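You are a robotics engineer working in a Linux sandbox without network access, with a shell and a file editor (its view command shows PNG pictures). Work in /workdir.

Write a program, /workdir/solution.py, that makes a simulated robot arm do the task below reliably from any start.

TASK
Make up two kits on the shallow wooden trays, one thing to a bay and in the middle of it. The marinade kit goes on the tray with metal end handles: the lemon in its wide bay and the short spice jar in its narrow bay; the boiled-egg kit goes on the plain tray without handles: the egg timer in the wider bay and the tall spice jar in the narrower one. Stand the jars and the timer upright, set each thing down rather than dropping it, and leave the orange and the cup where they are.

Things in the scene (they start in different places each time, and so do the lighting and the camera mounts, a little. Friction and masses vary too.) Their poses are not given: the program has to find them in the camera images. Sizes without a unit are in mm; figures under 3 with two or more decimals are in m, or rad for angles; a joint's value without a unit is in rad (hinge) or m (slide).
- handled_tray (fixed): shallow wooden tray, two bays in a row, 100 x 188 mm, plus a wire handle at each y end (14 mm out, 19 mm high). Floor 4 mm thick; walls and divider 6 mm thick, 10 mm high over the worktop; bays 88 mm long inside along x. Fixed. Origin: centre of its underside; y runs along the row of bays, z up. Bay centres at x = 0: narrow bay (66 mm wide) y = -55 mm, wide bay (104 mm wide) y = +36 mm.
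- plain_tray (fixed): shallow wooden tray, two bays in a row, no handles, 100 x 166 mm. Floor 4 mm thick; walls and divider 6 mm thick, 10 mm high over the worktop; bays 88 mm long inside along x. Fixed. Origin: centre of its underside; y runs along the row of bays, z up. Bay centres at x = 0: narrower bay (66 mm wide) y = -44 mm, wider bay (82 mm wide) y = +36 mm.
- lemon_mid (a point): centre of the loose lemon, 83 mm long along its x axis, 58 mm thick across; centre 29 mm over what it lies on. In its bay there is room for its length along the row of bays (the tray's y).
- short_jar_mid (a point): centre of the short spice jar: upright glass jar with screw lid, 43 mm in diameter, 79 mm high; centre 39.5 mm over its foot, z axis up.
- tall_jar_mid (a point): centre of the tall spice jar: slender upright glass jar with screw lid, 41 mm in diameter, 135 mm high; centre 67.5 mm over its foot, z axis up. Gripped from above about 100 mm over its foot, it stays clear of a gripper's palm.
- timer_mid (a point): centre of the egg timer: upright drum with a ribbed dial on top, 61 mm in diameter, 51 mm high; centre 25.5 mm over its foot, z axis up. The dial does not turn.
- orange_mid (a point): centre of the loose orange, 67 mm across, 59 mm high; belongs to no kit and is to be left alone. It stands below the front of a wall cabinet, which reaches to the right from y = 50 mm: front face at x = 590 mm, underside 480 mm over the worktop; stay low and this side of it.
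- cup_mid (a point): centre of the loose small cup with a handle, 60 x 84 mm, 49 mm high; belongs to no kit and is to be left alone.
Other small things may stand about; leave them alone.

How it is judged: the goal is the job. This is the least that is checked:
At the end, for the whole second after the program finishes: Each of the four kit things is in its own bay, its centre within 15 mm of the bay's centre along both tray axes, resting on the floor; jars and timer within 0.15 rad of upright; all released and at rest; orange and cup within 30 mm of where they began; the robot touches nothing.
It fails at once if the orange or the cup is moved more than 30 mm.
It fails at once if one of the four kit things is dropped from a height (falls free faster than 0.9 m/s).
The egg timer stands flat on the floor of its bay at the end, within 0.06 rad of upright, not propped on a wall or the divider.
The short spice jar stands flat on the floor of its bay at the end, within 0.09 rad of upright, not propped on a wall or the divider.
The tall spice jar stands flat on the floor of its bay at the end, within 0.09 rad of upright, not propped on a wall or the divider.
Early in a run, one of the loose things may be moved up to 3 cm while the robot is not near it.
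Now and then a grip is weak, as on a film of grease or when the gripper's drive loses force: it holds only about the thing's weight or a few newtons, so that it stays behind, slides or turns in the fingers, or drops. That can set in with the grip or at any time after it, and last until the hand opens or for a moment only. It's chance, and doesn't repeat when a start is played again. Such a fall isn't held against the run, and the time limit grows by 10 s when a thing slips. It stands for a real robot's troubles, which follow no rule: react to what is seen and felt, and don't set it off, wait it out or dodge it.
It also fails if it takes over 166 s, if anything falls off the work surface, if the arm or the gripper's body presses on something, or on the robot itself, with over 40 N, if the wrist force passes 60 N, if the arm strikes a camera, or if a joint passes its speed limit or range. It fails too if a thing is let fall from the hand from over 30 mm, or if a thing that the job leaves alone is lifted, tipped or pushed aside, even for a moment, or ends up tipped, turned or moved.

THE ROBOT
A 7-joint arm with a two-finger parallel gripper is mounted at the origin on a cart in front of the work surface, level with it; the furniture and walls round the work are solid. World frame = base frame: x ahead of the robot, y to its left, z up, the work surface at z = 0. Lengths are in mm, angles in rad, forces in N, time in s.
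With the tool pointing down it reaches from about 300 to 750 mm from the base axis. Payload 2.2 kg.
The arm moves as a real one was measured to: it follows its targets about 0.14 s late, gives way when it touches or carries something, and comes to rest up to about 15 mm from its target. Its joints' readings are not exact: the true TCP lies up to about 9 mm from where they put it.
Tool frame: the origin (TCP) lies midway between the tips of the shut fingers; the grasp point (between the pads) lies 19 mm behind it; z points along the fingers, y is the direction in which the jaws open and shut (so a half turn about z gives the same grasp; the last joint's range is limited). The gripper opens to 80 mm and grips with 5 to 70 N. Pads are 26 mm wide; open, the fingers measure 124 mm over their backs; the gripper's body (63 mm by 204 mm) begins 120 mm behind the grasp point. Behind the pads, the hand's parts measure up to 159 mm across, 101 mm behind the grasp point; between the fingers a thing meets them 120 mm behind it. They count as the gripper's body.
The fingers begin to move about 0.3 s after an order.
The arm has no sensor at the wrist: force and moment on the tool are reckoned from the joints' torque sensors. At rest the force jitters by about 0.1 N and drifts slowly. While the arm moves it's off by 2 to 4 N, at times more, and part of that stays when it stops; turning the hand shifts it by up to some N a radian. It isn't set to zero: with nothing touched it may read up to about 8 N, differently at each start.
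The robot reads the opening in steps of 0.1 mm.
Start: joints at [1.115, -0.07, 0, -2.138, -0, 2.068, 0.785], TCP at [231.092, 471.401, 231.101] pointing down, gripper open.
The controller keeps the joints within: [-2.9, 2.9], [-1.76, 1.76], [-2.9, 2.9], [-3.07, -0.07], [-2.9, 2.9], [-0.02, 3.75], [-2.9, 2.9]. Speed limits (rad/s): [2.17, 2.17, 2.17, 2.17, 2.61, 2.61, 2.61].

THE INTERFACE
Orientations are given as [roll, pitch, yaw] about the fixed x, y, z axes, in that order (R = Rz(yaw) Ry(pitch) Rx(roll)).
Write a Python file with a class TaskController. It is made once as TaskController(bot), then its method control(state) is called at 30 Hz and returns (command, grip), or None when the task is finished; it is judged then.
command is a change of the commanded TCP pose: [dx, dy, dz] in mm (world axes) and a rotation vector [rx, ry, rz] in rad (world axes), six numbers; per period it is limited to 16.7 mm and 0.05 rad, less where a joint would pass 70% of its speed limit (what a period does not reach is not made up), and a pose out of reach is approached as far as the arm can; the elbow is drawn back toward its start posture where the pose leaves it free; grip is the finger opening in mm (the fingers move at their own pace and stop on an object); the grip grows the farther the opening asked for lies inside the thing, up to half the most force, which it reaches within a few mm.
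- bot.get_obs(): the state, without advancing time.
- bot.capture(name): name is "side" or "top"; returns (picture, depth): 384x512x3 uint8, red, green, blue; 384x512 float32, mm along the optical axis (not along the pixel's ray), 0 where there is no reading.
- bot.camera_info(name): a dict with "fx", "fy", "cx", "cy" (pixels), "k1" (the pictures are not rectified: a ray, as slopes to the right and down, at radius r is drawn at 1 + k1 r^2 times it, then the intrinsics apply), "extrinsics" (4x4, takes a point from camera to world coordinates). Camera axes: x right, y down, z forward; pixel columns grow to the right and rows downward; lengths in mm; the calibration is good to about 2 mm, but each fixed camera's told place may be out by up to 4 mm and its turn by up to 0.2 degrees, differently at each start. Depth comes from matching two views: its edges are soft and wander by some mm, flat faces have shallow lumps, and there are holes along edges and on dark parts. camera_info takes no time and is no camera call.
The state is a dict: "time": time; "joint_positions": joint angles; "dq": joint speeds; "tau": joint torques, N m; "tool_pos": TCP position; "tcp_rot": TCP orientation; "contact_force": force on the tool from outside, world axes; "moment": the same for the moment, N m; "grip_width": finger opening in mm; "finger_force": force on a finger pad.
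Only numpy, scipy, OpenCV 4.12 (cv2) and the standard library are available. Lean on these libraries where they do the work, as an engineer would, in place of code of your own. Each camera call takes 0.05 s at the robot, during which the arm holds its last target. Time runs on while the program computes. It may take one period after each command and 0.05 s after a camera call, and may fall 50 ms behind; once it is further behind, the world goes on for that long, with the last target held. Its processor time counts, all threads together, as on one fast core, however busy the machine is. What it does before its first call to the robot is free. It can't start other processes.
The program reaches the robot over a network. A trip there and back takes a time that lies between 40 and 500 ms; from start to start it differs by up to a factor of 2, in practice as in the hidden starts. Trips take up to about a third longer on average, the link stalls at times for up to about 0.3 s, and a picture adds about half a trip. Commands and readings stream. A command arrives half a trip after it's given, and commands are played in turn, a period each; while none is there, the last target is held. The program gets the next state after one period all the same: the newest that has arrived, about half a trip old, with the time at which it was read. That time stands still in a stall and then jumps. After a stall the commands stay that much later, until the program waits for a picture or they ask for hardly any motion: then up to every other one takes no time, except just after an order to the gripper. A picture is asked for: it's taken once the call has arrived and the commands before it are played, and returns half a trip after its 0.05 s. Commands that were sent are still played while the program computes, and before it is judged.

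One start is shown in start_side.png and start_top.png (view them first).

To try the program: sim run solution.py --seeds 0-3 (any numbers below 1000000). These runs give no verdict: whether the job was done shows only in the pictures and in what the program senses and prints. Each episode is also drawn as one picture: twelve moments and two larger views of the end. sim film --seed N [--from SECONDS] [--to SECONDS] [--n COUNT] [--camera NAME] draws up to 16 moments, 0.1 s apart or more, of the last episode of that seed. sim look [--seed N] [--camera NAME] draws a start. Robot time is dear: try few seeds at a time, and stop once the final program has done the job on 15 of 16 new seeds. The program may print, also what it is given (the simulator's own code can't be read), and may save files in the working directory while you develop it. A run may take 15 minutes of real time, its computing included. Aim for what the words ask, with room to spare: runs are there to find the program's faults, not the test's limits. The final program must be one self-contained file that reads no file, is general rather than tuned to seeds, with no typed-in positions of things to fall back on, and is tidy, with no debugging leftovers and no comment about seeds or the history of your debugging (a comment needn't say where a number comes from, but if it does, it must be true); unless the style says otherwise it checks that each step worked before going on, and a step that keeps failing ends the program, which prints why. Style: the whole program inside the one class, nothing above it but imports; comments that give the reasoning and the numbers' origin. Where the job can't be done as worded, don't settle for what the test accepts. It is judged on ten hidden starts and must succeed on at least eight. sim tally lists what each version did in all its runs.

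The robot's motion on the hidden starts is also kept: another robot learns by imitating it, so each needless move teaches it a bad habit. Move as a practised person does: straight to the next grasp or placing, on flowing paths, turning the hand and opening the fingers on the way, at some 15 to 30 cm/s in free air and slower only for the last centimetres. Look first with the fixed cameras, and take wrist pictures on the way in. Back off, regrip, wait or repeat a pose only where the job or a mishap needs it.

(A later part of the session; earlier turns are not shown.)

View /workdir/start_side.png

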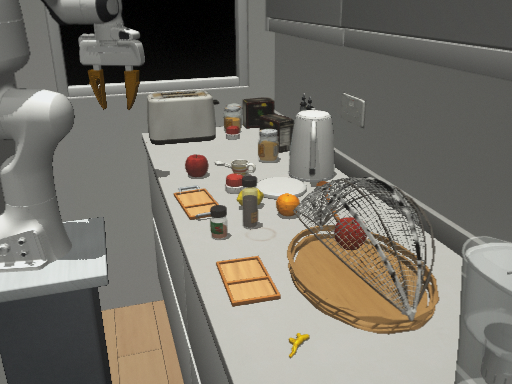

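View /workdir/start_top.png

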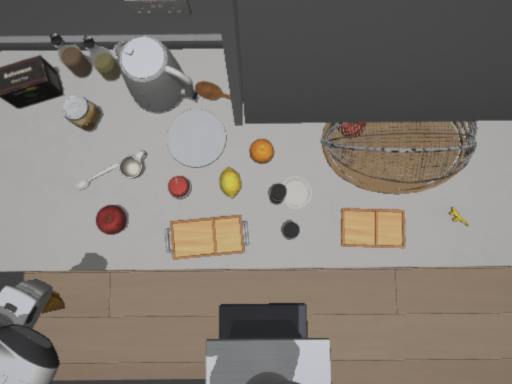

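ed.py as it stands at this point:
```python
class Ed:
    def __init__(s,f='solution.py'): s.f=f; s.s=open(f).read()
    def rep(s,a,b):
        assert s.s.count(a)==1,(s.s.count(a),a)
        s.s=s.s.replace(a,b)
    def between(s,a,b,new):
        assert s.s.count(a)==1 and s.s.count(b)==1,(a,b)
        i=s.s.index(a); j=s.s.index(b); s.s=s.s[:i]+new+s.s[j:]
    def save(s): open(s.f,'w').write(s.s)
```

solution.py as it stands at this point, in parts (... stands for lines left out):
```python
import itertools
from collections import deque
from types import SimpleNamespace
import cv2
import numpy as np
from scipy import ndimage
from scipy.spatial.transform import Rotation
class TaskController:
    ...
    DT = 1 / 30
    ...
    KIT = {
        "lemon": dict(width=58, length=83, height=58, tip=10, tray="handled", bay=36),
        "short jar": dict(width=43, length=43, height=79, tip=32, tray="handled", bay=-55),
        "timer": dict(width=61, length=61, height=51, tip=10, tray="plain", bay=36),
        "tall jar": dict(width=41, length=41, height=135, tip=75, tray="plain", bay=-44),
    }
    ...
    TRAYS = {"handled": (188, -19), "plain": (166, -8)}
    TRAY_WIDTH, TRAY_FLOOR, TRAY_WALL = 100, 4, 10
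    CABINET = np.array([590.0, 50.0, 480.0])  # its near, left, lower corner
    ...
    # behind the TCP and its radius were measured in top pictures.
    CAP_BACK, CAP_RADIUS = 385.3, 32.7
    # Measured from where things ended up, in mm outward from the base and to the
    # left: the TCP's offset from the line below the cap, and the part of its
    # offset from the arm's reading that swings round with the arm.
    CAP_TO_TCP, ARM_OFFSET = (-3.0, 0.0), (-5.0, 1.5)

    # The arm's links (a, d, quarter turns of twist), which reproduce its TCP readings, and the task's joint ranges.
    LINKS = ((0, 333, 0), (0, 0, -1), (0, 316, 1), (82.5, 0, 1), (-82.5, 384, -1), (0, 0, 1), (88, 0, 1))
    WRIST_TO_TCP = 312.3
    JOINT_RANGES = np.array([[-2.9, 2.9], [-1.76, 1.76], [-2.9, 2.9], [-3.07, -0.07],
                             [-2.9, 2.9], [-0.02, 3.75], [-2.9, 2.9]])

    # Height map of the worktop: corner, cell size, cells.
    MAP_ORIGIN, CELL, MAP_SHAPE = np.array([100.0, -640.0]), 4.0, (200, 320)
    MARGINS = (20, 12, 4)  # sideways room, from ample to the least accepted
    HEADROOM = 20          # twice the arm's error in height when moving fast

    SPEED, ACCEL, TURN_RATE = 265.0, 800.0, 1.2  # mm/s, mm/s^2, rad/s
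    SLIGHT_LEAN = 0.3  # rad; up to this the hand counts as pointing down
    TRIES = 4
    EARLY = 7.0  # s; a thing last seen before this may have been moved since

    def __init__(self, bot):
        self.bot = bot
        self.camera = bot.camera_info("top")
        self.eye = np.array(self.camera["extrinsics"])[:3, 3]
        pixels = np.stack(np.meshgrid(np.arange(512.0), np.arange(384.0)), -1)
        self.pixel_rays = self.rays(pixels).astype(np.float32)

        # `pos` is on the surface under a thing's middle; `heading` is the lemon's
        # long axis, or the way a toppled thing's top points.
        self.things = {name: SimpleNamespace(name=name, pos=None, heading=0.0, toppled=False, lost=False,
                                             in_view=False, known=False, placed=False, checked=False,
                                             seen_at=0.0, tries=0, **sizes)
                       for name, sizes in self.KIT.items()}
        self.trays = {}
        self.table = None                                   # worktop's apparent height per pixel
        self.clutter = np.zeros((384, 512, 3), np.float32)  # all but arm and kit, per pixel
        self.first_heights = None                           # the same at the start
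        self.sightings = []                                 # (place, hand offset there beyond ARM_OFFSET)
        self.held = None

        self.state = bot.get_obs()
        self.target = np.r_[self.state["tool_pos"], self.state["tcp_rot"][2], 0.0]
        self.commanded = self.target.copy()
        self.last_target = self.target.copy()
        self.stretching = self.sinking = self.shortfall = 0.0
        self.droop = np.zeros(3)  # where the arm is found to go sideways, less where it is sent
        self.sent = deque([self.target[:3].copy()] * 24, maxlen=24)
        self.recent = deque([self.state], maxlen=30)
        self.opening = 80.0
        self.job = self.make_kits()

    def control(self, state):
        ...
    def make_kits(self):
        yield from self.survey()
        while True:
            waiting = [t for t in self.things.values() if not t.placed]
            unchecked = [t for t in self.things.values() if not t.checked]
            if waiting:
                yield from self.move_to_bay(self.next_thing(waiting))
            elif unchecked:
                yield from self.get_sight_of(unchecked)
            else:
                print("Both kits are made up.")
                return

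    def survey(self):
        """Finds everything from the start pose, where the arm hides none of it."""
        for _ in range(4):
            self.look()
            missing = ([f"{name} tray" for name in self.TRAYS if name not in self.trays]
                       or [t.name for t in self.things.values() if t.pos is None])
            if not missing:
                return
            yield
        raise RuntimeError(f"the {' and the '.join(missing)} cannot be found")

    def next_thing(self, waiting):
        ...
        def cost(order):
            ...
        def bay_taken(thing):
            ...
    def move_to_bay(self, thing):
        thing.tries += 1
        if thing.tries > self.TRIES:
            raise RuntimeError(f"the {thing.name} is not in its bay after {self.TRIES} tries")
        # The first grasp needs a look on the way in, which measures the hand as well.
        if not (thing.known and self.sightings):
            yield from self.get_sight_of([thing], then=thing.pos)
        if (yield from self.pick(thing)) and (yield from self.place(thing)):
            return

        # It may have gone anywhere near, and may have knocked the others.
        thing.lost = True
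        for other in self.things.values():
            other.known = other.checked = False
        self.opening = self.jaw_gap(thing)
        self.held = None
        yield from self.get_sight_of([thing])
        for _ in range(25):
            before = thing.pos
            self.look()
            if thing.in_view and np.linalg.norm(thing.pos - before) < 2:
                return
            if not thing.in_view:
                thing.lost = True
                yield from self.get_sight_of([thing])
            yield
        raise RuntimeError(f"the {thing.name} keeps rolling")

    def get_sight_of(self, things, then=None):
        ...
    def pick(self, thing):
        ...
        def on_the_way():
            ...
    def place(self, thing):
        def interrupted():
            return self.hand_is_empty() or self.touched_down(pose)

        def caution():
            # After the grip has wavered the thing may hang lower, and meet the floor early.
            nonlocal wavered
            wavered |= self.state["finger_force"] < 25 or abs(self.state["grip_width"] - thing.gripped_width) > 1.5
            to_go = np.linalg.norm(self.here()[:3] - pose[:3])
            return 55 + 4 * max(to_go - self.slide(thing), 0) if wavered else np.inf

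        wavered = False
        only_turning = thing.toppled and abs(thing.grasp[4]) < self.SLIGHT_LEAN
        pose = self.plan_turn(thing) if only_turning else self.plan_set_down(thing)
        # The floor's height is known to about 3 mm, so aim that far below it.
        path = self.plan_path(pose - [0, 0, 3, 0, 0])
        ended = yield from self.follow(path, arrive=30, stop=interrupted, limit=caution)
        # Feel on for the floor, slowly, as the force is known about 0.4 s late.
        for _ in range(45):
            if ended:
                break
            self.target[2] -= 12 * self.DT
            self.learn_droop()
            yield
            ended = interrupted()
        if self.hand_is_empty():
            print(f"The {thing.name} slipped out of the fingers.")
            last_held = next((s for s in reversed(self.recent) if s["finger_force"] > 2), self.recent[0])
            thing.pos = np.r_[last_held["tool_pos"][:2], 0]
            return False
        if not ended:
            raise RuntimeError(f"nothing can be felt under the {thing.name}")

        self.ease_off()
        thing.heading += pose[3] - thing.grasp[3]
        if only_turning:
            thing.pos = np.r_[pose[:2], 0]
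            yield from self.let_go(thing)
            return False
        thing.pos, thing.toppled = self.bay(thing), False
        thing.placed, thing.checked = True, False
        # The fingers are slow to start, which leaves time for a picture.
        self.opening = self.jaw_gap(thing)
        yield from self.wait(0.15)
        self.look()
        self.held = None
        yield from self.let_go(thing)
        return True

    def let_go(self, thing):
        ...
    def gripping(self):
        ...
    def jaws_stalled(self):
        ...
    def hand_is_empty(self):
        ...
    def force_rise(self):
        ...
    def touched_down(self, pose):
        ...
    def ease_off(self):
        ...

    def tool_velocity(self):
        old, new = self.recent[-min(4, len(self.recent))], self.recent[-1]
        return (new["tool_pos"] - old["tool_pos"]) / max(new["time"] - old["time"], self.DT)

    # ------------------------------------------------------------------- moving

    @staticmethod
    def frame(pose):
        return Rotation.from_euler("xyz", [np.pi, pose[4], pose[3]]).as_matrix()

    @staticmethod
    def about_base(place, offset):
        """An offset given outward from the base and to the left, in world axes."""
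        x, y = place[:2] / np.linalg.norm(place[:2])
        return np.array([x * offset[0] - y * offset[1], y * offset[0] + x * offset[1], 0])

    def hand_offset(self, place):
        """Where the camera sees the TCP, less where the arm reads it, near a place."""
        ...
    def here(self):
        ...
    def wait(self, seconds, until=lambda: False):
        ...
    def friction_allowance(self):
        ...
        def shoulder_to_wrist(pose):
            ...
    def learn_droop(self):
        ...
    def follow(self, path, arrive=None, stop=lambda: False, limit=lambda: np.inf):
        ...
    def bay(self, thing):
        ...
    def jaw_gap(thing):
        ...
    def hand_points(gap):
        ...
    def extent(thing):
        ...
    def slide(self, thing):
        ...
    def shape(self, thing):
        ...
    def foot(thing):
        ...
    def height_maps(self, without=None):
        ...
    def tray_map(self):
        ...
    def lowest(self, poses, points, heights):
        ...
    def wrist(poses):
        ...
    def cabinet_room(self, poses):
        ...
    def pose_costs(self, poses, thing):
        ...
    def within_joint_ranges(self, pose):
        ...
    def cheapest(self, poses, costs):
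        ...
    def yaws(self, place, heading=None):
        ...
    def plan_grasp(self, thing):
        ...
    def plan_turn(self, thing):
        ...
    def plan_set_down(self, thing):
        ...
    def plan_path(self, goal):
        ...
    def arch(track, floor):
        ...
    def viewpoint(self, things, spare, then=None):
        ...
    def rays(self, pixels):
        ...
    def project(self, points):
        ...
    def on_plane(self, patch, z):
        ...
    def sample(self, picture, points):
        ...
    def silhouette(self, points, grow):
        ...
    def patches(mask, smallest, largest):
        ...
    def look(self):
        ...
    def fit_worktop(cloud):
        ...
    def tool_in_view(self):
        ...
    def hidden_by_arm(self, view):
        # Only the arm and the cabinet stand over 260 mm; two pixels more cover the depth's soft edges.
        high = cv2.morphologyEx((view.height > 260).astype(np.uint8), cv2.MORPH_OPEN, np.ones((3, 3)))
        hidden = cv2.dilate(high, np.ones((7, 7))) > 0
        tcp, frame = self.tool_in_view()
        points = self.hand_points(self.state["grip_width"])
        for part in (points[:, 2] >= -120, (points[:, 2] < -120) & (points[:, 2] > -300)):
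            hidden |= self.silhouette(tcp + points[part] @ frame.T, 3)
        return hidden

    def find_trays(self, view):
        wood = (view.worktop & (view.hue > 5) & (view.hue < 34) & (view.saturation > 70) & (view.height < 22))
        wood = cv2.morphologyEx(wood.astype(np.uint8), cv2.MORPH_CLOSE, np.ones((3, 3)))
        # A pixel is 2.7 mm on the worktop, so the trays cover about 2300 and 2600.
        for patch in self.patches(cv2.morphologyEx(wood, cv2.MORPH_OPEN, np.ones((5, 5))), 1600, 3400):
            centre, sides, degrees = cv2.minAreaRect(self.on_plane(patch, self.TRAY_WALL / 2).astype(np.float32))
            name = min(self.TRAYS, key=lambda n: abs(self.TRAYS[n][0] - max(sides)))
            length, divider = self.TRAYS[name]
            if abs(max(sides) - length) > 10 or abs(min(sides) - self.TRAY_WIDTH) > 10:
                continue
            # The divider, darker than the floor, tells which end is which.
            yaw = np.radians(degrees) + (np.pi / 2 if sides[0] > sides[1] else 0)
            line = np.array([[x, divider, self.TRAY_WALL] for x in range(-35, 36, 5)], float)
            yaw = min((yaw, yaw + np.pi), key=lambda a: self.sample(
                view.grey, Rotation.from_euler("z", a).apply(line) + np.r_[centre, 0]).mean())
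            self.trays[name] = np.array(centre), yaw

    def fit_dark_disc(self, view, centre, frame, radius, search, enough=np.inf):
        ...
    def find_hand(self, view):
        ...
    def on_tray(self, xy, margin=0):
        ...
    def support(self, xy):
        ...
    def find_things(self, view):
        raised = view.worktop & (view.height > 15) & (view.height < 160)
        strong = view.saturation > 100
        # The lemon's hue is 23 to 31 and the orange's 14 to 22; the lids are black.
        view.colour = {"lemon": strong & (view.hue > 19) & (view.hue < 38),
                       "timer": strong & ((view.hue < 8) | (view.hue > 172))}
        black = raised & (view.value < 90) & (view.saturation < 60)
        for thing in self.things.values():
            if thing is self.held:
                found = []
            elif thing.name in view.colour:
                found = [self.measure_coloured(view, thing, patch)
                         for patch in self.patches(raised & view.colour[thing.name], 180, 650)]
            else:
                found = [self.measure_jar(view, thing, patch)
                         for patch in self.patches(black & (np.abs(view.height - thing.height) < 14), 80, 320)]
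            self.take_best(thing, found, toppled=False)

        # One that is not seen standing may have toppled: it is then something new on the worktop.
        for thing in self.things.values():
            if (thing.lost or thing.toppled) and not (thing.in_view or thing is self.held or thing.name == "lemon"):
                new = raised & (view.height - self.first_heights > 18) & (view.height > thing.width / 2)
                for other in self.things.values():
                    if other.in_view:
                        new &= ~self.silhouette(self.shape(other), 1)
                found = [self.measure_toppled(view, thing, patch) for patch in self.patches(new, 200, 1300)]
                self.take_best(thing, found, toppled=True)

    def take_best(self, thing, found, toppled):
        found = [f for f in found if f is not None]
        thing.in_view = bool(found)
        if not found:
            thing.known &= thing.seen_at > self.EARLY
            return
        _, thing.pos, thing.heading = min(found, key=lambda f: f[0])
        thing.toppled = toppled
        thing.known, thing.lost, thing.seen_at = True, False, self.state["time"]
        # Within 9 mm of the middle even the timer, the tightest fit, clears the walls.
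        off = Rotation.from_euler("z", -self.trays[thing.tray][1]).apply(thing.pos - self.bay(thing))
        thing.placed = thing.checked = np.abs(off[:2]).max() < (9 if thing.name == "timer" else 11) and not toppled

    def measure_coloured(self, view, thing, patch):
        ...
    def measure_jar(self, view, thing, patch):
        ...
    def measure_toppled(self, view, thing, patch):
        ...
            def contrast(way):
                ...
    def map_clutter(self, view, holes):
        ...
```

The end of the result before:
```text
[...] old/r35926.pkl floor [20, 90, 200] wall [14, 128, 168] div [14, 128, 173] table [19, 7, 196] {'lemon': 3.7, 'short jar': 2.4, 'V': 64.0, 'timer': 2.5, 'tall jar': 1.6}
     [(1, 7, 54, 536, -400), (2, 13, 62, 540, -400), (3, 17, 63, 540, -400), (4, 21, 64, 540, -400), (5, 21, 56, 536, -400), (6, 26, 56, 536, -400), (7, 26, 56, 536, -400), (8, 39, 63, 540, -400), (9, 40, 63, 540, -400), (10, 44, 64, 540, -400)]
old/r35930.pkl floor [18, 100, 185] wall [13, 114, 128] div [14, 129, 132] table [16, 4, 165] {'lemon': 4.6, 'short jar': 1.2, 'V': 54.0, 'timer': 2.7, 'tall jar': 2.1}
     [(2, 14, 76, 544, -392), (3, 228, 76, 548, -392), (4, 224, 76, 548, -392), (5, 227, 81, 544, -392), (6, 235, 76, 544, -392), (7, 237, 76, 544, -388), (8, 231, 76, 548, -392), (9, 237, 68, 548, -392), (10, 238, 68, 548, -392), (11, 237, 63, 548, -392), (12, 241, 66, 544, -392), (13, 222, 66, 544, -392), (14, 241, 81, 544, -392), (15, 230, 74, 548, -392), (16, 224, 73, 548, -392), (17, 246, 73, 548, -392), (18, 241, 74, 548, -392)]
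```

```bash
cd /workdir; python3 - <<'E'
from ed import Ed
e=Ed()
e.between('''        wood = (view.worktop &''','''        # A pixel is 2.7 mm''','''        # Measured saturation: worktop under 30, the trays' floors over 70, their walls over 100.
        wood = view.worktop & (view.hue > 5) & (view.hue < 36) & (view.saturation > 60) & (view.height < 22)
        wood = ndimage.binary_fill_holes(ndimage.binary_closing(wood, np.ones((3, 3)))).astype(np.uint8)
''')
e.rep("(view.value < 90) & (view.saturation < 60)","(view.value < 115) & (view.saturation < 60)")
e.rep("# The lemon's hue is 23 to 31 and the orange's 14 to 22; the lids are black.","# Measured: the lemon's hue is 23 to 31 and the orange's 14 to 22; the lids' brightness is under 80.")
e.rep("two pixels more cover","three pixels more cover")
e.rep('''        self.first_heights = None                           # the same at the start
''','''        self.first_heights = None                           # its heights at the start
        self.clutter_map = None                             # its heights per map cell
''')
e.rep('''        # `pos` is on the surface under a thing's middle; `heading` is the lemon's
        # long axis, or the way a toppled thing's top points.
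''','''        # `pos` is on the surface under a thing's middle; `heading` is the lemon's
        # long axis, or the way a toppled thing's top points. `in_view`: found in the
        # latest picture. `known`: its place can be trusted. `placed`: set down in
        # its bay. `checked`: seen there since.
''')
e.rep('''            self.look()
            for thing in things:
''','''            self.look()
            if not self.sightings:  # the arm was still settling
                self.look()
            for thing in things:
''')
e.rep('''                print("Both kits are made up.")
''','''                misses = ", ".join(f"{t.name} {self.off_middle(t):.0f}" for t in self.things.values())
                print(f"Both kits are made up; mm from the bays' middles: {misses}.")
''')
e.rep('''        off = Rotation.from_euler("z", -self.trays[thing.tray][1]).apply(thing.pos - self.bay(thing))
        thing.placed = thing.checked = np.abs(off[:2]).max() < (9 if thing.name == "timer" else 11) and not toppled
''','''        thing.placed = thing.checked = self.off_middle(thing) < (9 if thing.name == "timer" else 11) and not toppled
''')
e.rep('''    @staticmethod
    def jaw_gap(thing):
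''','''    def off_middle(self, thing):
        """How far a thing is from its bay's middle, along the worse of the tray's axes."""
        off = Rotation.from_euler("z", -self.trays[thing.tray][1]).apply(thing.pos - self.bay(thing))
        return np.abs(off[:2]).max()

    @staticmethod
    def jaw_gap(thing):
        """14 mm of room a side, where the gripper opens that far."""
''')
e.rep('''        if not ended:
            raise''','''        if wavered:
            print(f"The grip on the {thing.name} wavered, so it was lowered slowly.")
        if not ended:
            raise''')
e.rep("    # The arm's links (a, d, quarter turns of twist), which reproduce its TCP readings, and the task's joint ranges.\n","    # The arm's links (a, d, quarter turns of twist), checked against its TCP\n    # readings, and the task's joint ranges.\n")
e.rep("    HEADROOM = 20          # twice the arm's error in height when moving fast","    HEADROOM = 20          # the arm runs up to 8 mm low when moving fast")
e.rep("# mm/s, mm/s^2, rad/s","# mm/s, mm/s^2, rad/s; about half the joints' limits")
e.save()
E
python3 dbg2.py | grep floor | cut -c1-16,100-; sed -n 318,745p solution.py
```

```bash
cd /workdir; sim run solution.py --seeds 100-103
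```

```text
data/r33197.pkl mon': 5.2, 'short jar': 1.7, 'V': 63.0, 'timer': 2.8, 'tall jar': 3.7}
data/r33506.pkl mon': 4.5, 'short jar': 1.7, 'V': 55.0, 'timer': 2.2, 'tall jar': 1.7}
data/r34551.pkl emon': 5.3, 'short jar': 3.2, 'V': 78.0, 'timer': 6.0, 'tall jar': 2.8}
old/r32939.pkl fn': 4.9, 'short jar': 3.1, 'V': 59.0, 'timer': 1.9, 'tall jar': 2.3}
old/r33197.pkl fon': 5.6, 'short jar': 2.0, 'V': 63.0, 'timer': 1.9, 'tall jar': 2.1}
old/r33305.pkl fon': 4.4, 'short jar': 5.4, 'V': 62.0, 'timer': 2.1, 'tall jar': 2.4}
old/r34171.pkl f': 6.6, 'short jar': 1.9, 'V': 75.0, 'timer': 5.6, 'tall jar': 2.0}
old/r34200.pkl fmon': 4.0, 'short jar': 1.9, 'V': 59.0, 'timer': 3.3, 'tall jar': 3.4}
old/r35523.pkl fon': 4.0, 'short jar': 4.0, 'V': 58.0, 'timer': 3.2, 'tall jar': 2.5}
old/r35748.pkl f': 5.6, 'short jar': 1.9, 'V': 58.0, 'timer': 3.1, 'tall jar': 2.5}
old/r35926.pkl fn': 3.7, 'short jar': 2.4, 'V': 64.0, 'timer': 2.5, 'tall jar': 1.6}
old/r35930.pkl fon': 4.6, 'short jar': 1.2, 'V': 54.0, 'timer': 2.7, 'tall jar': 2.1}
    def jaws_stalled(self):
        widths = [s["grip_width"] for s in self.recent][-5:]
        return len(widths) == 5 and np.ptp(widths) < 0.3 and widths[-1] < self.held.width + 4

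    def hand_is_empty(self):
        return self.state["grip_width"] < 0.5 * self.held.width

    def force_rise(self):
        """The force's change over the last half second; its zero drifts with the pose."""
        forces = np.array([s["contact_force"] for s in self.recent])
        if len(forces) < 20:
            return np.zeros(3)
        return forces[-3:].mean(0) - np.median(forces[-20:-7], axis=0)

    def touched_down(self, pose):
        above = self.tool_in_view()[0] - pose[:3]
        if np.hypot(*above[:2]) > 15 or above[2] > 70:
            return False
        rise = self.force_rise()[2]
        if above[2] < 6:
            # In a weak grip the floor pushes the thing up the fingers unfelt; 7 mm down it must be standing.
            return rise > 3.5 or above[2] < -7
        # Moving alone shifts the force by up to 4 N, so up here the hand has to be held up as well.
        return rise > 12 or (rise > 6 and abs(self.tool_velocity()[2]) < 25)

    def ease_off(self):
        """Takes back the part of the command that presses on something."""
        self.target[2] = self.state["tool_pos"][2] - 1

    def tool_velocity(self):
        old, new = self.recent[-min(4, len(self.recent))], self.recent[-1]
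        return (new["tool_pos"] - old["tool_pos"]) / max(new["time"] - old["time"], self.DT)

    # ------------------------------------------------------------------- moving

    @staticmethod
    def frame(pose):
        return Rotation.from_euler("xyz", [np.pi, pose[4], pose[3]]).as_matrix()

    @staticmethod
    def about_base(place, offset):
        """An offset given outward from the base and to the left, in world axes."""
        x, y = place[:2] / np.linalg.norm(place[:2])
        return np.array([x * offset[0] - y * offset[1], y * offset[0] + x * offset[1], 0])

    def hand_offset(self, place):
        """Where the camera sees the TCP, less where the arm reads it, near a place."""
        offset = self.about_base(place, self.ARM_OFFSET)
        if not self.sightings:
            return offset
        places, rests = map(np.array, zip(*self.sightings))
        weights = 1 / (np.sum((places[:, :2] - place[:2]) ** 2, axis=1) + 100.0 ** 2) ** 2
        return offset + weights @ rests / weights.sum()

    def here(self):
        return self.target + np.r_[self.hand_offset(self.target), 0, 0]

    def wait(self, seconds, until=lambda: False):
        for _ in range(round(seconds / self.DT)):
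            if until():
                return True
            yield
        return until()

    def friction_allowance(self):
        """Joint friction makes the hand fall short of its reach, so it is sent farther out.

        Fitted to logged descents: 5.7 mm, and 3.2 mm more or less according as
        the elbow last stretched or bent.
        """
        def shoulder_to_wrist(pose):
            return np.hypot(np.hypot(*pose[:2]) - 88, pose[2] - 21)

        stretch = shoulder_to_wrist(self.target) - shoulder_to_wrist(self.last_target)
        self.stretching = np.clip(self.stretching + stretch / 4, -1, 1)
        self.sinking = np.clip(self.sinking + (self.last_target[2] - self.target[2]) / 25, 0, 1)
        self.last_target = self.target.copy()
        self.shortfall += 0.4 * (5.7 * self.sinking + 3.2 * self.stretching - self.shortfall)
        return self.about_base(self.target, (self.shortfall, 0))

    def learn_droop(self):
        """Makes up for the few mm that the arm is still off sideways; descents end at the right height.

        The reading is compared with the nearest point of the path sent 0.25 to
        0.8 s ago, which works whatever the delay is just now.
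        """
        if np.hypot(*self.tool_velocity()[:2]) > 60:
            self.droop *= 0.93  # friction turns with the motion, so the old value is void
            return
        path = np.array(self.sent)[:-7]
        legs = np.diff(path, axis=0)
        away = self.state["tool_pos"] - self.droop - path[:-1]
        along = np.clip((away * legs).sum(1) / ((legs ** 2).sum(1) + 1e-9), 0, 1)
        away -= along[:, None] * legs
        miss = np.clip(away[np.linalg.norm(away, axis=1).argmin()], -6, 6)
        self.droop[:2] = np.clip(self.droop[:2] + 0.12 * miss[:2], -15, 15)

    def follow(self, path, arrive=None, stop=lambda: False, limit=lambda: np.inf):
        """Runs along a path, landing at `arrive` mm/s and no faster than `limit()`.

        True if `stop()` ended it early.
        """
        ends = np.array([self.hand_offset(self.target), self.hand_offset(path[-1])])
        share = np.linspace(0, 1, len(path))[:, None]
        path = path - np.c_[ends[0] + share * (ends[1] - ends[0]), np.zeros((len(path), 2))]

        # Turning counts as distance. The last joint also has to undo the arm's swing,
        # and with the hand leaning the wrist's joints turn about twice as far as it does.
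        legs = np.diff(path, axis=0)
        swing = np.diff(np.arctan2(path[:, 1], path[:, 0]))
        yawing = np.maximum(np.abs(legs[:, 3]), np.abs(legs[:, 3] - swing))
        turns = np.hypot(yawing * np.minimum(1 + 2 * np.abs(path[1:, 4]), 1.7), 2.2 * legs[:, 4])
        lengths = np.maximum(np.linalg.norm(legs[:, :3], axis=1), turns * self.SPEED / self.TURN_RATE) + 1e-6
        bend = np.linalg.norm(np.diff(legs[:, :3] / lengths[:, None], axis=0), axis=1) / lengths[1:]
        speed = np.minimum(self.SPEED, np.sqrt(1.3 * self.ACCEL / (bend + 1e-6)))
        # One swell of speed a move: no spurt before the first bend or after the last.
        middle = len(speed) // 2
        speed = np.r_[0, np.minimum.accumulate(speed[:middle][::-1])[::-1], np.minimum.accumulate(speed[middle:]), 0]
        if arrive:
            left = np.r_[np.cumsum(lengths[::-1])[::-1], 0]
            speed = np.minimum(speed, arrive + 3.0 * np.maximum(left - 8, 0))
        for i, length in enumerate(lengths):
            speed[i + 1] = min(speed[i + 1], np.sqrt(speed[i] ** 2 + 2 * self.ACCEL * length))
        for i, length in reversed(list(enumerate(lengths))):
            speed[i] = min(speed[i], np.sqrt(speed[i + 1] ** 2 + 1.4 * self.ACCEL * length))
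        times = np.r_[0, np.cumsum(2 * lengths / (speed[1:] + speed[:-1]))]

        time = 0.0
        while time < times[-1]:
            if stop():
                return True
            time += self.DT * min(1.0, limit() / (np.interp(time, times, speed) + 1e-6))
            self.target = np.array([np.interp(time, times, axis) for axis in path.T])
            self.learn_droop()
            yield
        return False

    # ----------------------------------------------------------------- planning

    def bay(self, thing):
        centre, yaw = self.trays[thing.tray]
        return np.r_[centre + thing.bay * np.array([-np.sin(yaw), np.cos(yaw)]), self.TRAY_FLOOR]

    def off_middle(self, thing):
        """How far a thing is from its bay's middle, along the worse of the tray's axes."""
        off = Rotation.from_euler("z", -self.trays[thing.tray][1]).apply(thing.pos - self.bay(thing))
        return np.abs(off[:2]).max()

    @staticmethod
    def jaw_gap(thing):
        """14 mm of room a side, where the gripper opens that far."""
        return min(80.0, thing.width + 28.0)

    @staticmethod
    def hand_points(gap):
        """Points on the hand's outline in the tool frame, from the task's sizes."""
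        backs = ((0, 0), (0, 10), (20, 18), (40, 22), (65, 30), (90, 38), (120, 40))
        fingers = [(x, side * (gap / 2 + out), -up)
                   for x in (-13, 13) for side in (-1, 1) for up, out in backs]
        body = [(x, y, z) for x in (-32, 32) for y in np.linspace(-102, 102, 9) for z in (-139, -205)]
        wrist = [(x, y, z) for x in (-45, 45) for y in (-45, 45) for z in (-260, -385)]
        return np.array(fingers + body + wrist, float)

    @staticmethod
    def extent(thing):
        """Length along the heading, and height, as the thing now rests."""
        return (thing.height, thing.width) if thing.toppled else (thing.length, thing.height)

    def slide(self, thing):
        """How far a thing can slide down the fingers before it is all but out of them."""
        return self.extent(thing)[1] - (6 if thing.toppled else thing.tip) - 5

    def shape(self, thing):
        """Points round a thing: 16 on its footprint, then 16 at its top."""
        length, height = self.extent(thing)
        angles = np.linspace(0, 2 * np.pi, 16, endpoint=False)
        ring = np.c_[np.cos(angles), np.sin(angles), np.zeros(16)]
        if thing.toppled:
            ring /= np.abs(ring).max(1, keepdims=True)  # a cylinder on its side is square in plan
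        ring = thing.pos + Rotation.from_euler("z", thing.heading).apply(ring * [length / 2, thing.width / 2, 0])
        return np.r_[ring, ring + [0, 0, height]]

    @staticmethod
    def foot(thing):
        """The middle of the face that the thing is to stand on."""
        if not thing.toppled:
            return thing.pos
        half = thing.height / 2
        return thing.pos + [-half * np.cos(thing.heading), -half * np.sin(thing.heading), thing.width / 2]

    def height_maps(self, without=None):
        """The scene's heights, grown sideways by each of the margins."""
        heights = self.clutter_map.copy()
        for thing in self.things.values():
            if thing is not without and thing.pos is not None:
                top = self.shape(thing)[16:]
                cells = np.round((top[:, :2] - self.MAP_ORIGIN) / self.CELL).astype(np.int32)
                alone = cv2.fillConvexPoly(np.zeros_like(heights), cells[:, ::-1].copy(), float(top[0, 2]))
                heights = np.maximum(heights, alone)
        sizes = [2 * round(margin / self.CELL) + 1 for margin in self.MARGINS]
        return [cv2.dilate(heights, cv2.getStructuringElement(cv2.MORPH_ELLIPSE, (n, n))) for n in sizes]

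    def tray_map(self):
        cells = np.stack(np.meshgrid(*map(np.arange, self.MAP_SHAPE), indexing="ij"), -1)
        return self.TRAY_WALL * self.on_tray(self.MAP_ORIGIN + self.CELL * cells, margin=12)

    def lowest(self, poses, points, heights):
        """For each pose, the TCP height at which the tool-frame points would touch the map."""
        frames = Rotation.from_euler("xyz", np.c_[np.full(len(poses), np.pi), poses[:, 4], poses[:, 3]])
        reach = points @ frames.as_matrix().transpose(0, 2, 1)
        cells = np.round((poses[:, None, :2] + reach[..., :2] - self.MAP_ORIGIN) / self.CELL).astype(int)
        cells = np.clip(cells, 0, np.array(self.MAP_SHAPE) - 1)
        return (heights[cells[..., 0], cells[..., 1]] - reach[..., 2]).max(1)

    @staticmethod
    def wrist(poses):
        """The middle of the wrist's top, which a ball of 50 mm radius covers."""
        lean = np.sin(poses[:, 4])
        return poses[:, :3] + 360 * np.c_[lean * np.cos(poses[:, 3]), lean * np.sin(poses[:, 3]), np.cos(poses[:, 4])]

    def cabinet_room(self, poses):
        return np.linalg.norm(np.maximum((self.CABINET - self.wrist(poses)) * [1, -1, 1], 0), axis=1) - 50

    def pose_costs(self, poses, thing):
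        """How bad each pose is for the open hand; over 50 is out of the question."""
        points = self.hand_points(self.jaw_gap(thing))
        tight = sum(self.lowest(poses, points, heights) > poses[:, 2]
                    for heights in self.height_maps(without=thing))
        above = poses + [0, 0, self.slide(thing) + 50, 0, 0]
        # The task's reach is 300 to 750 mm; it is the wrist that has to be within it.
        reach = np.linalg.norm(self.wrist(poses)[:, :2], axis=1)
        stretch = np.maximum(np.abs(reach - 510) - 130, 0) / 80
        return (np.array([0, 1.0, 3.0, 100.0])[tight] + np.maximum(18 - self.cabinet_room(above), 0)
                + stretch ** 8 + stretch + 0.5 * np.abs(poses[:, 3] - self.target[3]) + 2 * np.abs(poses[:, 4]))

    def within_joint_ranges(self, pose):
        """Solves for the joints, elbow up, leaning the hand step by step; True if they have room to spare."""
        bearing, free = np.arctan2(pose[1], pose[0]), [0, 1, 3, 4, 5, 6]
        joints = np.array([bearing, 0.2, 0, -2.3, 0, 2.5, bearing - pose[3] + np.pi / 4])
        for lean in np.r_[0, 0, np.linspace(0, 1, 10), 1, 1]:
            links = [np.eye(4)]
            for (a, d, twist), q in zip(self.LINKS, joints):
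                c, s, level = np.cos(q), np.sin(q), 1 - abs(twist)
                links.append(links[-1] @ [[c, -s, 0, a], [s * level, c * level, -twist, -twist * d],
                                          [s * twist, c * twist, level, level * d], [0, 0, 0, 1]])
            axes, origins = np.array(links)[1:, :3, 2], np.array(links)[1:, :3, 3]
            tcp = origins[-1] + self.WRIST_TO_TCP * axes[-1]
            tool = Rotation.from_matrix(links[-1][:3, :3]) * Rotation.from_euler("z", -np.pi / 4)
            wanted = Rotation.from_matrix(self.frame(pose * [1, 1, 1, 1, lean]))
            error = np.r_[pose[:3] - tcp, (wanted * tool.inv()).as_rotvec()]
            joints[free] += np.linalg.lstsq(np.c_[np.cross(axes, tcp - origins), axes][free].T, error, rcond=None)[0]
            # Toward pi in joint 6 the tool lines up with the forearm, and the wrist would spin.
            if lean > 0 and joints[5] > 2.82:
                return False
        room = np.abs(joints - self.JOINT_RANGES.mean(1)) < np.ptp(self.JOINT_RANGES, axis=1) / 2 - 0.25
        return np.abs(error).max() < 1 and room.all()

    def cheapest(self, poses, costs):
        """The pose of least cost, and that cost; strongly leaning ones must also suit the joints."""
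        for i in np.argsort(costs):
            if abs(poses[i, 4]) < self.SLIGHT_LEAN or self.within_joint_ranges(poses[i]):
                return poses[i], costs[i]
        return poses[0], 100.0

    def yaws(self, place, heading=None):
        """Yaws that the last joint can take: along a heading, either way, or else a spread of all."""
        if heading is None:
            yaws = np.r_[self.target[3], np.arange(-2.4, 3.7, 0.15)]
        else:
            yaws = heading % np.pi + np.pi * np.arange(-1, 2)
        # From the start pose and the joint's range follow -2.1 to 3.7 rad from the arm's bearing.
        turned = yaws - np.arctan2(place[1], place[0])
        return yaws[(turned > -1.7) & (turned < 3.2)]

    def plan_grasp(self, thing):
        """The best grasp, and its cost."""
        poses = []
        if thing.toppled:
            # Leaning toward its top, so that the quarter turn upright leaves the hand leaning the other
            # way. Failing that, with little lean, which only serves to lay it down in a better way.
            axis = np.array([np.cos(thing.heading), np.sin(thing.heading), 0])
            for yaw, lean, along in itertools.product(self.yaws(thing.pos, thing.heading),
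                                                      (0, -0.15, 0.15, -0.28, 0.28, 0.55, 0.7, 0.85, 1.0),
                                                      (0, -0.15, 0.15)):
                pose = np.r_[self.foot(thing) + axis * (thing.tip + 12 + along * thing.height),
                             yaw, lean * np.sign(np.cos(yaw - thing.heading))]
                # As far past the axis as leaves the pads' corners 7 mm over the surface.
                past = min(15, (thing.width / 2 - 7 - 13 * np.sin(abs(lean))) / np.cos(lean))
                pose[:3] += past * self.frame(pose)[:, 2]
                poses.append(pose)
        else:
            # Leaning about the jaw axis keeps the wrist from the cabinet and the thing upright.
            poses = [np.r_[thing.pos + [0, 0, thing.tip], yaw, pitch]
                     for yaw in self.yaws(thing.pos, thing.heading if thing.length > thing.width else None)
                     for pitch in (0, -0.07, -0.14, -0.22, 0.07, 0.14, 0.22)]
        poses = np.array(poses)
        costs = self.pose_costs(poses, thing)
        if thing.toppled:
            lean = np.abs(poses[:, 4])
            costs += np.where(lean > self.SLIGHT_LEAN, 8 * np.abs(lean - 0.8), 8)  # the turn is best shared evenly
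            costs[::3] -= 1  # and the usual place along it is best
        return self.cheapest(poses, costs)

    def plan_turn(self, thing):
        """Where to lay a toppled thing down again: on bare worktop near by, its top to one side."""
        z, yaw, pitch = thing.grasp[2:] - [thing.pos[2], 0, 0]
        places = itertools.product((430, 460, 490, 520), thing.pos[1] + np.arange(-200, 201, 25))
        poses = np.array([[x, y, z, yaw, pitch] for x, y in places for yaw in self.yaws((x, y))[::3]])
        outward = np.cos(thing.heading + poses[:, 3] - yaw - np.arctan2(poses[:, 1], poses[:, 0]))
        heights = np.maximum(self.height_maps(without=thing)[1], self.tray_map())
        blocked = self.lowest(poses, thing.shape_in_hand, heights) > z + 5
        costs = (self.pose_costs(poses, thing) + 8 * np.abs(outward - 0.2) + 100 * blocked
                 + np.linalg.norm(poses[:, :2] - thing.pos[:2], axis=1) / 100)
        return poses[costs.argmin()]

    def plan_set_down(self, thing):
        bay, (yaw, pitch) = self.bay(thing), thing.grasp[3:]
        if thing.toppled:
            pitch -= np.sign(pitch) * np.pi / 2
        # The lemon's length goes along the row of bays; the round things can go any way.
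        row = self.trays[thing.tray][1] + np.pi / 2
        yaws = self.yaws(bay, row + yaw - thing.heading if thing.length > thing.width else None)
        poses = np.array([[0, 0, 0, yaw, pitch] for yaw in yaws])
        for pose in poses:
            pose[:3] = bay - self.frame(pose) @ thing.foot_in_hand
        return self.cheapest(poses, self.pose_costs(poses, thing))[0]

    def plan_path(self, goal):
        """A rounded arch to the goal, straight in plan unless a bow is lower or spares the cabinet."""
        start = self.here()
        if self.held:
            points = np.r_[self.hand_points(self.state["grip_width"]), self.held.shape_in_hand]
        else:
            points = np.r_[self.hand_points(80), self.hand_points(30)]
        heights = self.height_maps(without=self.held)[0]

        share = (1 - np.cos(np.linspace(0, np.pi, 41))) / 2
        # Where the lean changes, yaw while the hand is most nearly upright.
        turned = np.cumsum(np.diff(share, prepend=0) / (0.3 + np.abs(start[4] + share * (goal[4] - start[4]))) ** 3)
        turned /= turned[-1]
        best, best_cost = None, np.inf
        for bow in (0, -40, 40, -100):
            track = start + share[:, None] * (goal - start)
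            track[:, 3] = start[3] + turned * (goal[3] - start[3])
            track[:, 0] += bow * 4 * share * (1 - share)
            floor = self.lowest(track, points, heights) + self.HEADROOM
            if self.held:
                # Straight up and down for as far as the thing could slide in the fingers,
                # so that a slip does not drag it over or into a tray's wall.
                floor[[0, -1]] = np.maximum(floor[[0, -1]], track[[0, -1], 2] + self.slide(self.held))
            path = self.arch(track, floor)
            cost = (np.linalg.norm(np.diff(path[:, :3], axis=0), axis=1).sum() + 0.4 * abs(bow) + path[:, 2].max()
                    + 50 * max(15 - self.cabinet_room(path).min(), 0))
            if cost < best_cost:
                best, best_cost = path, cost
        return best

    @staticmethod
    def arch(track, floor):
        """Lifts a track over a floor profile: up, a quarter ellipse, level, and down likewise."""
        if np.any(track[:, 2] < floor):
            run = np.r_[0, np.cumsum(np.linalg.norm(np.diff(track[:, :2], axis=0), axis=1))] + 1e-6
            ends = track[[0, -1], 2]
            # An end that lies among things needs 30 mm more for its bend.
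            top = max(floor.max() + 5, *np.where(ends < floor[[0, -1]], floor[[0, -1]] + 30, ends))
            drops = top - np.maximum(ends, floor[[0, -1]]) + 1e-3
            spans = drops * min(2.0, run[-1] / drops.sum())
            lifted = track.copy()
            lifted[:, 2] = top
            for distance, span, end in zip((run, run[-1] - run), spans, ends):
                sag = 1 - np.sqrt(1 - np.clip(1 - distance / span, 0, 1) ** 2)
                lifted[:, 2] -= sag * min(top - end, np.min((top - floor) / (sag + 1e-9)))
            track = np.r_[track[:1], lifted, track[-1:]]
        # Even steps of about 2 mm (a radian counts 100 mm), smoothed to take out what corners remain.
        run = np.r_[0, np.cumsum(np.linalg.norm(np.diff(track * [1, 1, 1, 100, 100], axis=0), axis=1))]
        steps = np.linspace(0, run[-1], int(run[-1] / 2) + 3)
        path = np.column_stack([np.interp(steps, run, axis) for axis in track.T])
        padded = np.pad(path, ((16, 16), (0, 0)), "reflect", reflect_type="odd")
        return ndimage.gaussian_filter1d(padded, 4, axis=0)[16:-16]

    def viewpoint(self, things, spare, then=None):
        """The pose, least out of the way, from which the arm leaves the things in view."""
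        start = self.here()
        x, y = np.meshgrid(np.arange(300, 561, 20), np.arange(-460, 481, 20))
        poses = np.tile(np.r_[start[:4], 0], (x.size, 1))
        poses[:, 0], poses[:, 1] = x.ravel(), y.ravel()
        points = np.r_[self.hand_points(80), [[0, 0, 0]]]
        poses[:, 2] = np.maximum(self.lowest(poses, points, self.height_maps()[0]) + 2 * self.HEADROOM,
                                 max(self.shape(t)[-1, 2] for t in things) + 50)

        # The arm as balls, measured in top pictures: (outward, leftward, up, radius) from the TCP.
        arm = np.array([[0, 0, 350, 50], [0, 0, 240, 55], [-88, 0, 320, 55], [-88, 85, 320, 55],
                        [-170, 85, 390, 45], [-260, 40, 470, 80]], float)
        out = poses[:, :2] / np.linalg.norm(poses[:, :2], axis=1, keepdims=True)
        axes = np.stack([np.c_[out, 0 * x.ravel()], np.c_[-out[:, 1], out[:, 0], 0 * x.ravel()],
                         np.tile([0, 0, 1], (x.size, 1))], 1)
        hand = np.array([[0, side * across, -up, radius] for side in (-1, 1) for across, up, radius
                         in ((70, 175, 45), (25, 175, 45), (55, 90, 30), (45, 20, 20))])
        hand_balls = np.tile(hand[:, :3] @ self.frame(poses[0]).T, (x.size, 1, 1))
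        balls = poses[:, None, :3] + np.concatenate([arm[:, :3] @ axes, hand_balls], 1) - self.eye
        cost = np.linalg.norm(poses[:, :3] - start[:3], axis=1)
        for thing in things:
            sight = self.shape(thing).mean(0) - self.eye
            gap = np.linalg.norm(np.cross(balls, sight / np.linalg.norm(sight)), axis=2)
            gap = (gap - np.r_[arm[:, 3], hand[:, 3]]).min(1) - self.extent(thing)[0] / 2
            cost += 20 * np.maximum(spare - gap, 0)
        if then is not None:
            cost += 1.5 * np.linalg.norm(poses[:, :3] - then, axis=1)
        cost += 1e4 * ((self.cabinet_room(poses) < 25) | (np.hypot(x, y).ravel() < 360))
        return poses[cost.argmin()]

    # ------------------------------------------------------------------- seeing

    def rays(self, pixels):
        """World directions through pixels, of unit depth along the optical axis."""
        cam = self.camera
        slopes = (pixels - [cam["cx"], cam["cy"]]) / [cam["fx"], cam["fy"]]
        slopes = slopes / (1 + cam["k1"] * (slopes ** 2).sum(-1, keepdims=True))
        return np.concatenate([slopes, np.ones_like(slopes[..., :1])], -1) @ np.array(cam["extrinsics"])[:3, :3].T

    def project(self, points):
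        cam = self.camera
        local = (points - self.eye) @ np.array(cam["extrinsics"])[:3, :3]
        slopes = local[..., :2] / local[..., 2:]
        slopes = slopes * (1 + cam["k1"] * (slopes ** 2).sum(-1, keepdims=True))
        return slopes * [cam["fx"], cam["fy"]] + [cam["cx"], cam["cy"]]

    def on_plane(self, patch, z):
```

```text
seed 100: ran (35.63 s, 1.0 s of it while the program computed)
  peaks (forces smoothed over 0.04 s; joint_speed as a share of its limit): {'wrist_N': 12.84, 'joint_speed': 0.43}
  printed:
    Both kits are made up; mm from the bays' middles: lemon 3, short jar 3, timer 5, tall jar 2.
seed 101: ran (34.87 s, 0.96 s of it while the program computed)
  peaks (forces smoothed over 0.04 s; joint_speed as a share of its limit): {'wrist_N': 15.82, 'joint_speed': 0.47}
  printed:
    Both kits are made up; mm from the bays' middles: lemon 1, short jar 3, timer 2, tall jar 2.
seed 102: ran (34.02 s, 0.97 s of it while the program computed)
  peaks (forces smoothed over 0.04 s; joint_speed as a share of its limit): {'wrist_N': 12.75, 'joint_speed': 0.46}
  printed:
    Both kits are made up; mm from the bays' middles: lemon 2, short jar 3, timer 0, tall jar 4.
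seed 103: ran (42.26 s, 1.05 s of it while the program computed)
  peaks (forces smoothed over 0.04 s; joint_speed as a share of its limit): {'wrist_N': 12.4, 'joint_speed': 0.48}
  printed:
    The fingers did not get hold of the tall jar.
    Both kits are made up; mm from the bays' middles: lemon 1, short jar 4, timer 1, tall jar 1.
seed 100 drawn, picture: /workdir/pics/film_26_100.png
seed 101 drawn, picture: /workdir/pics/film_26_101.png
seed 102 drawn, picture: /workdir/pics/film_26_102.png
seed 103 drawn, picture: /workdir/pics/film_26_103.png
4 run
```

View /workdir/pics/film_26_103.png

View /workdir/pics/film_26_100.png

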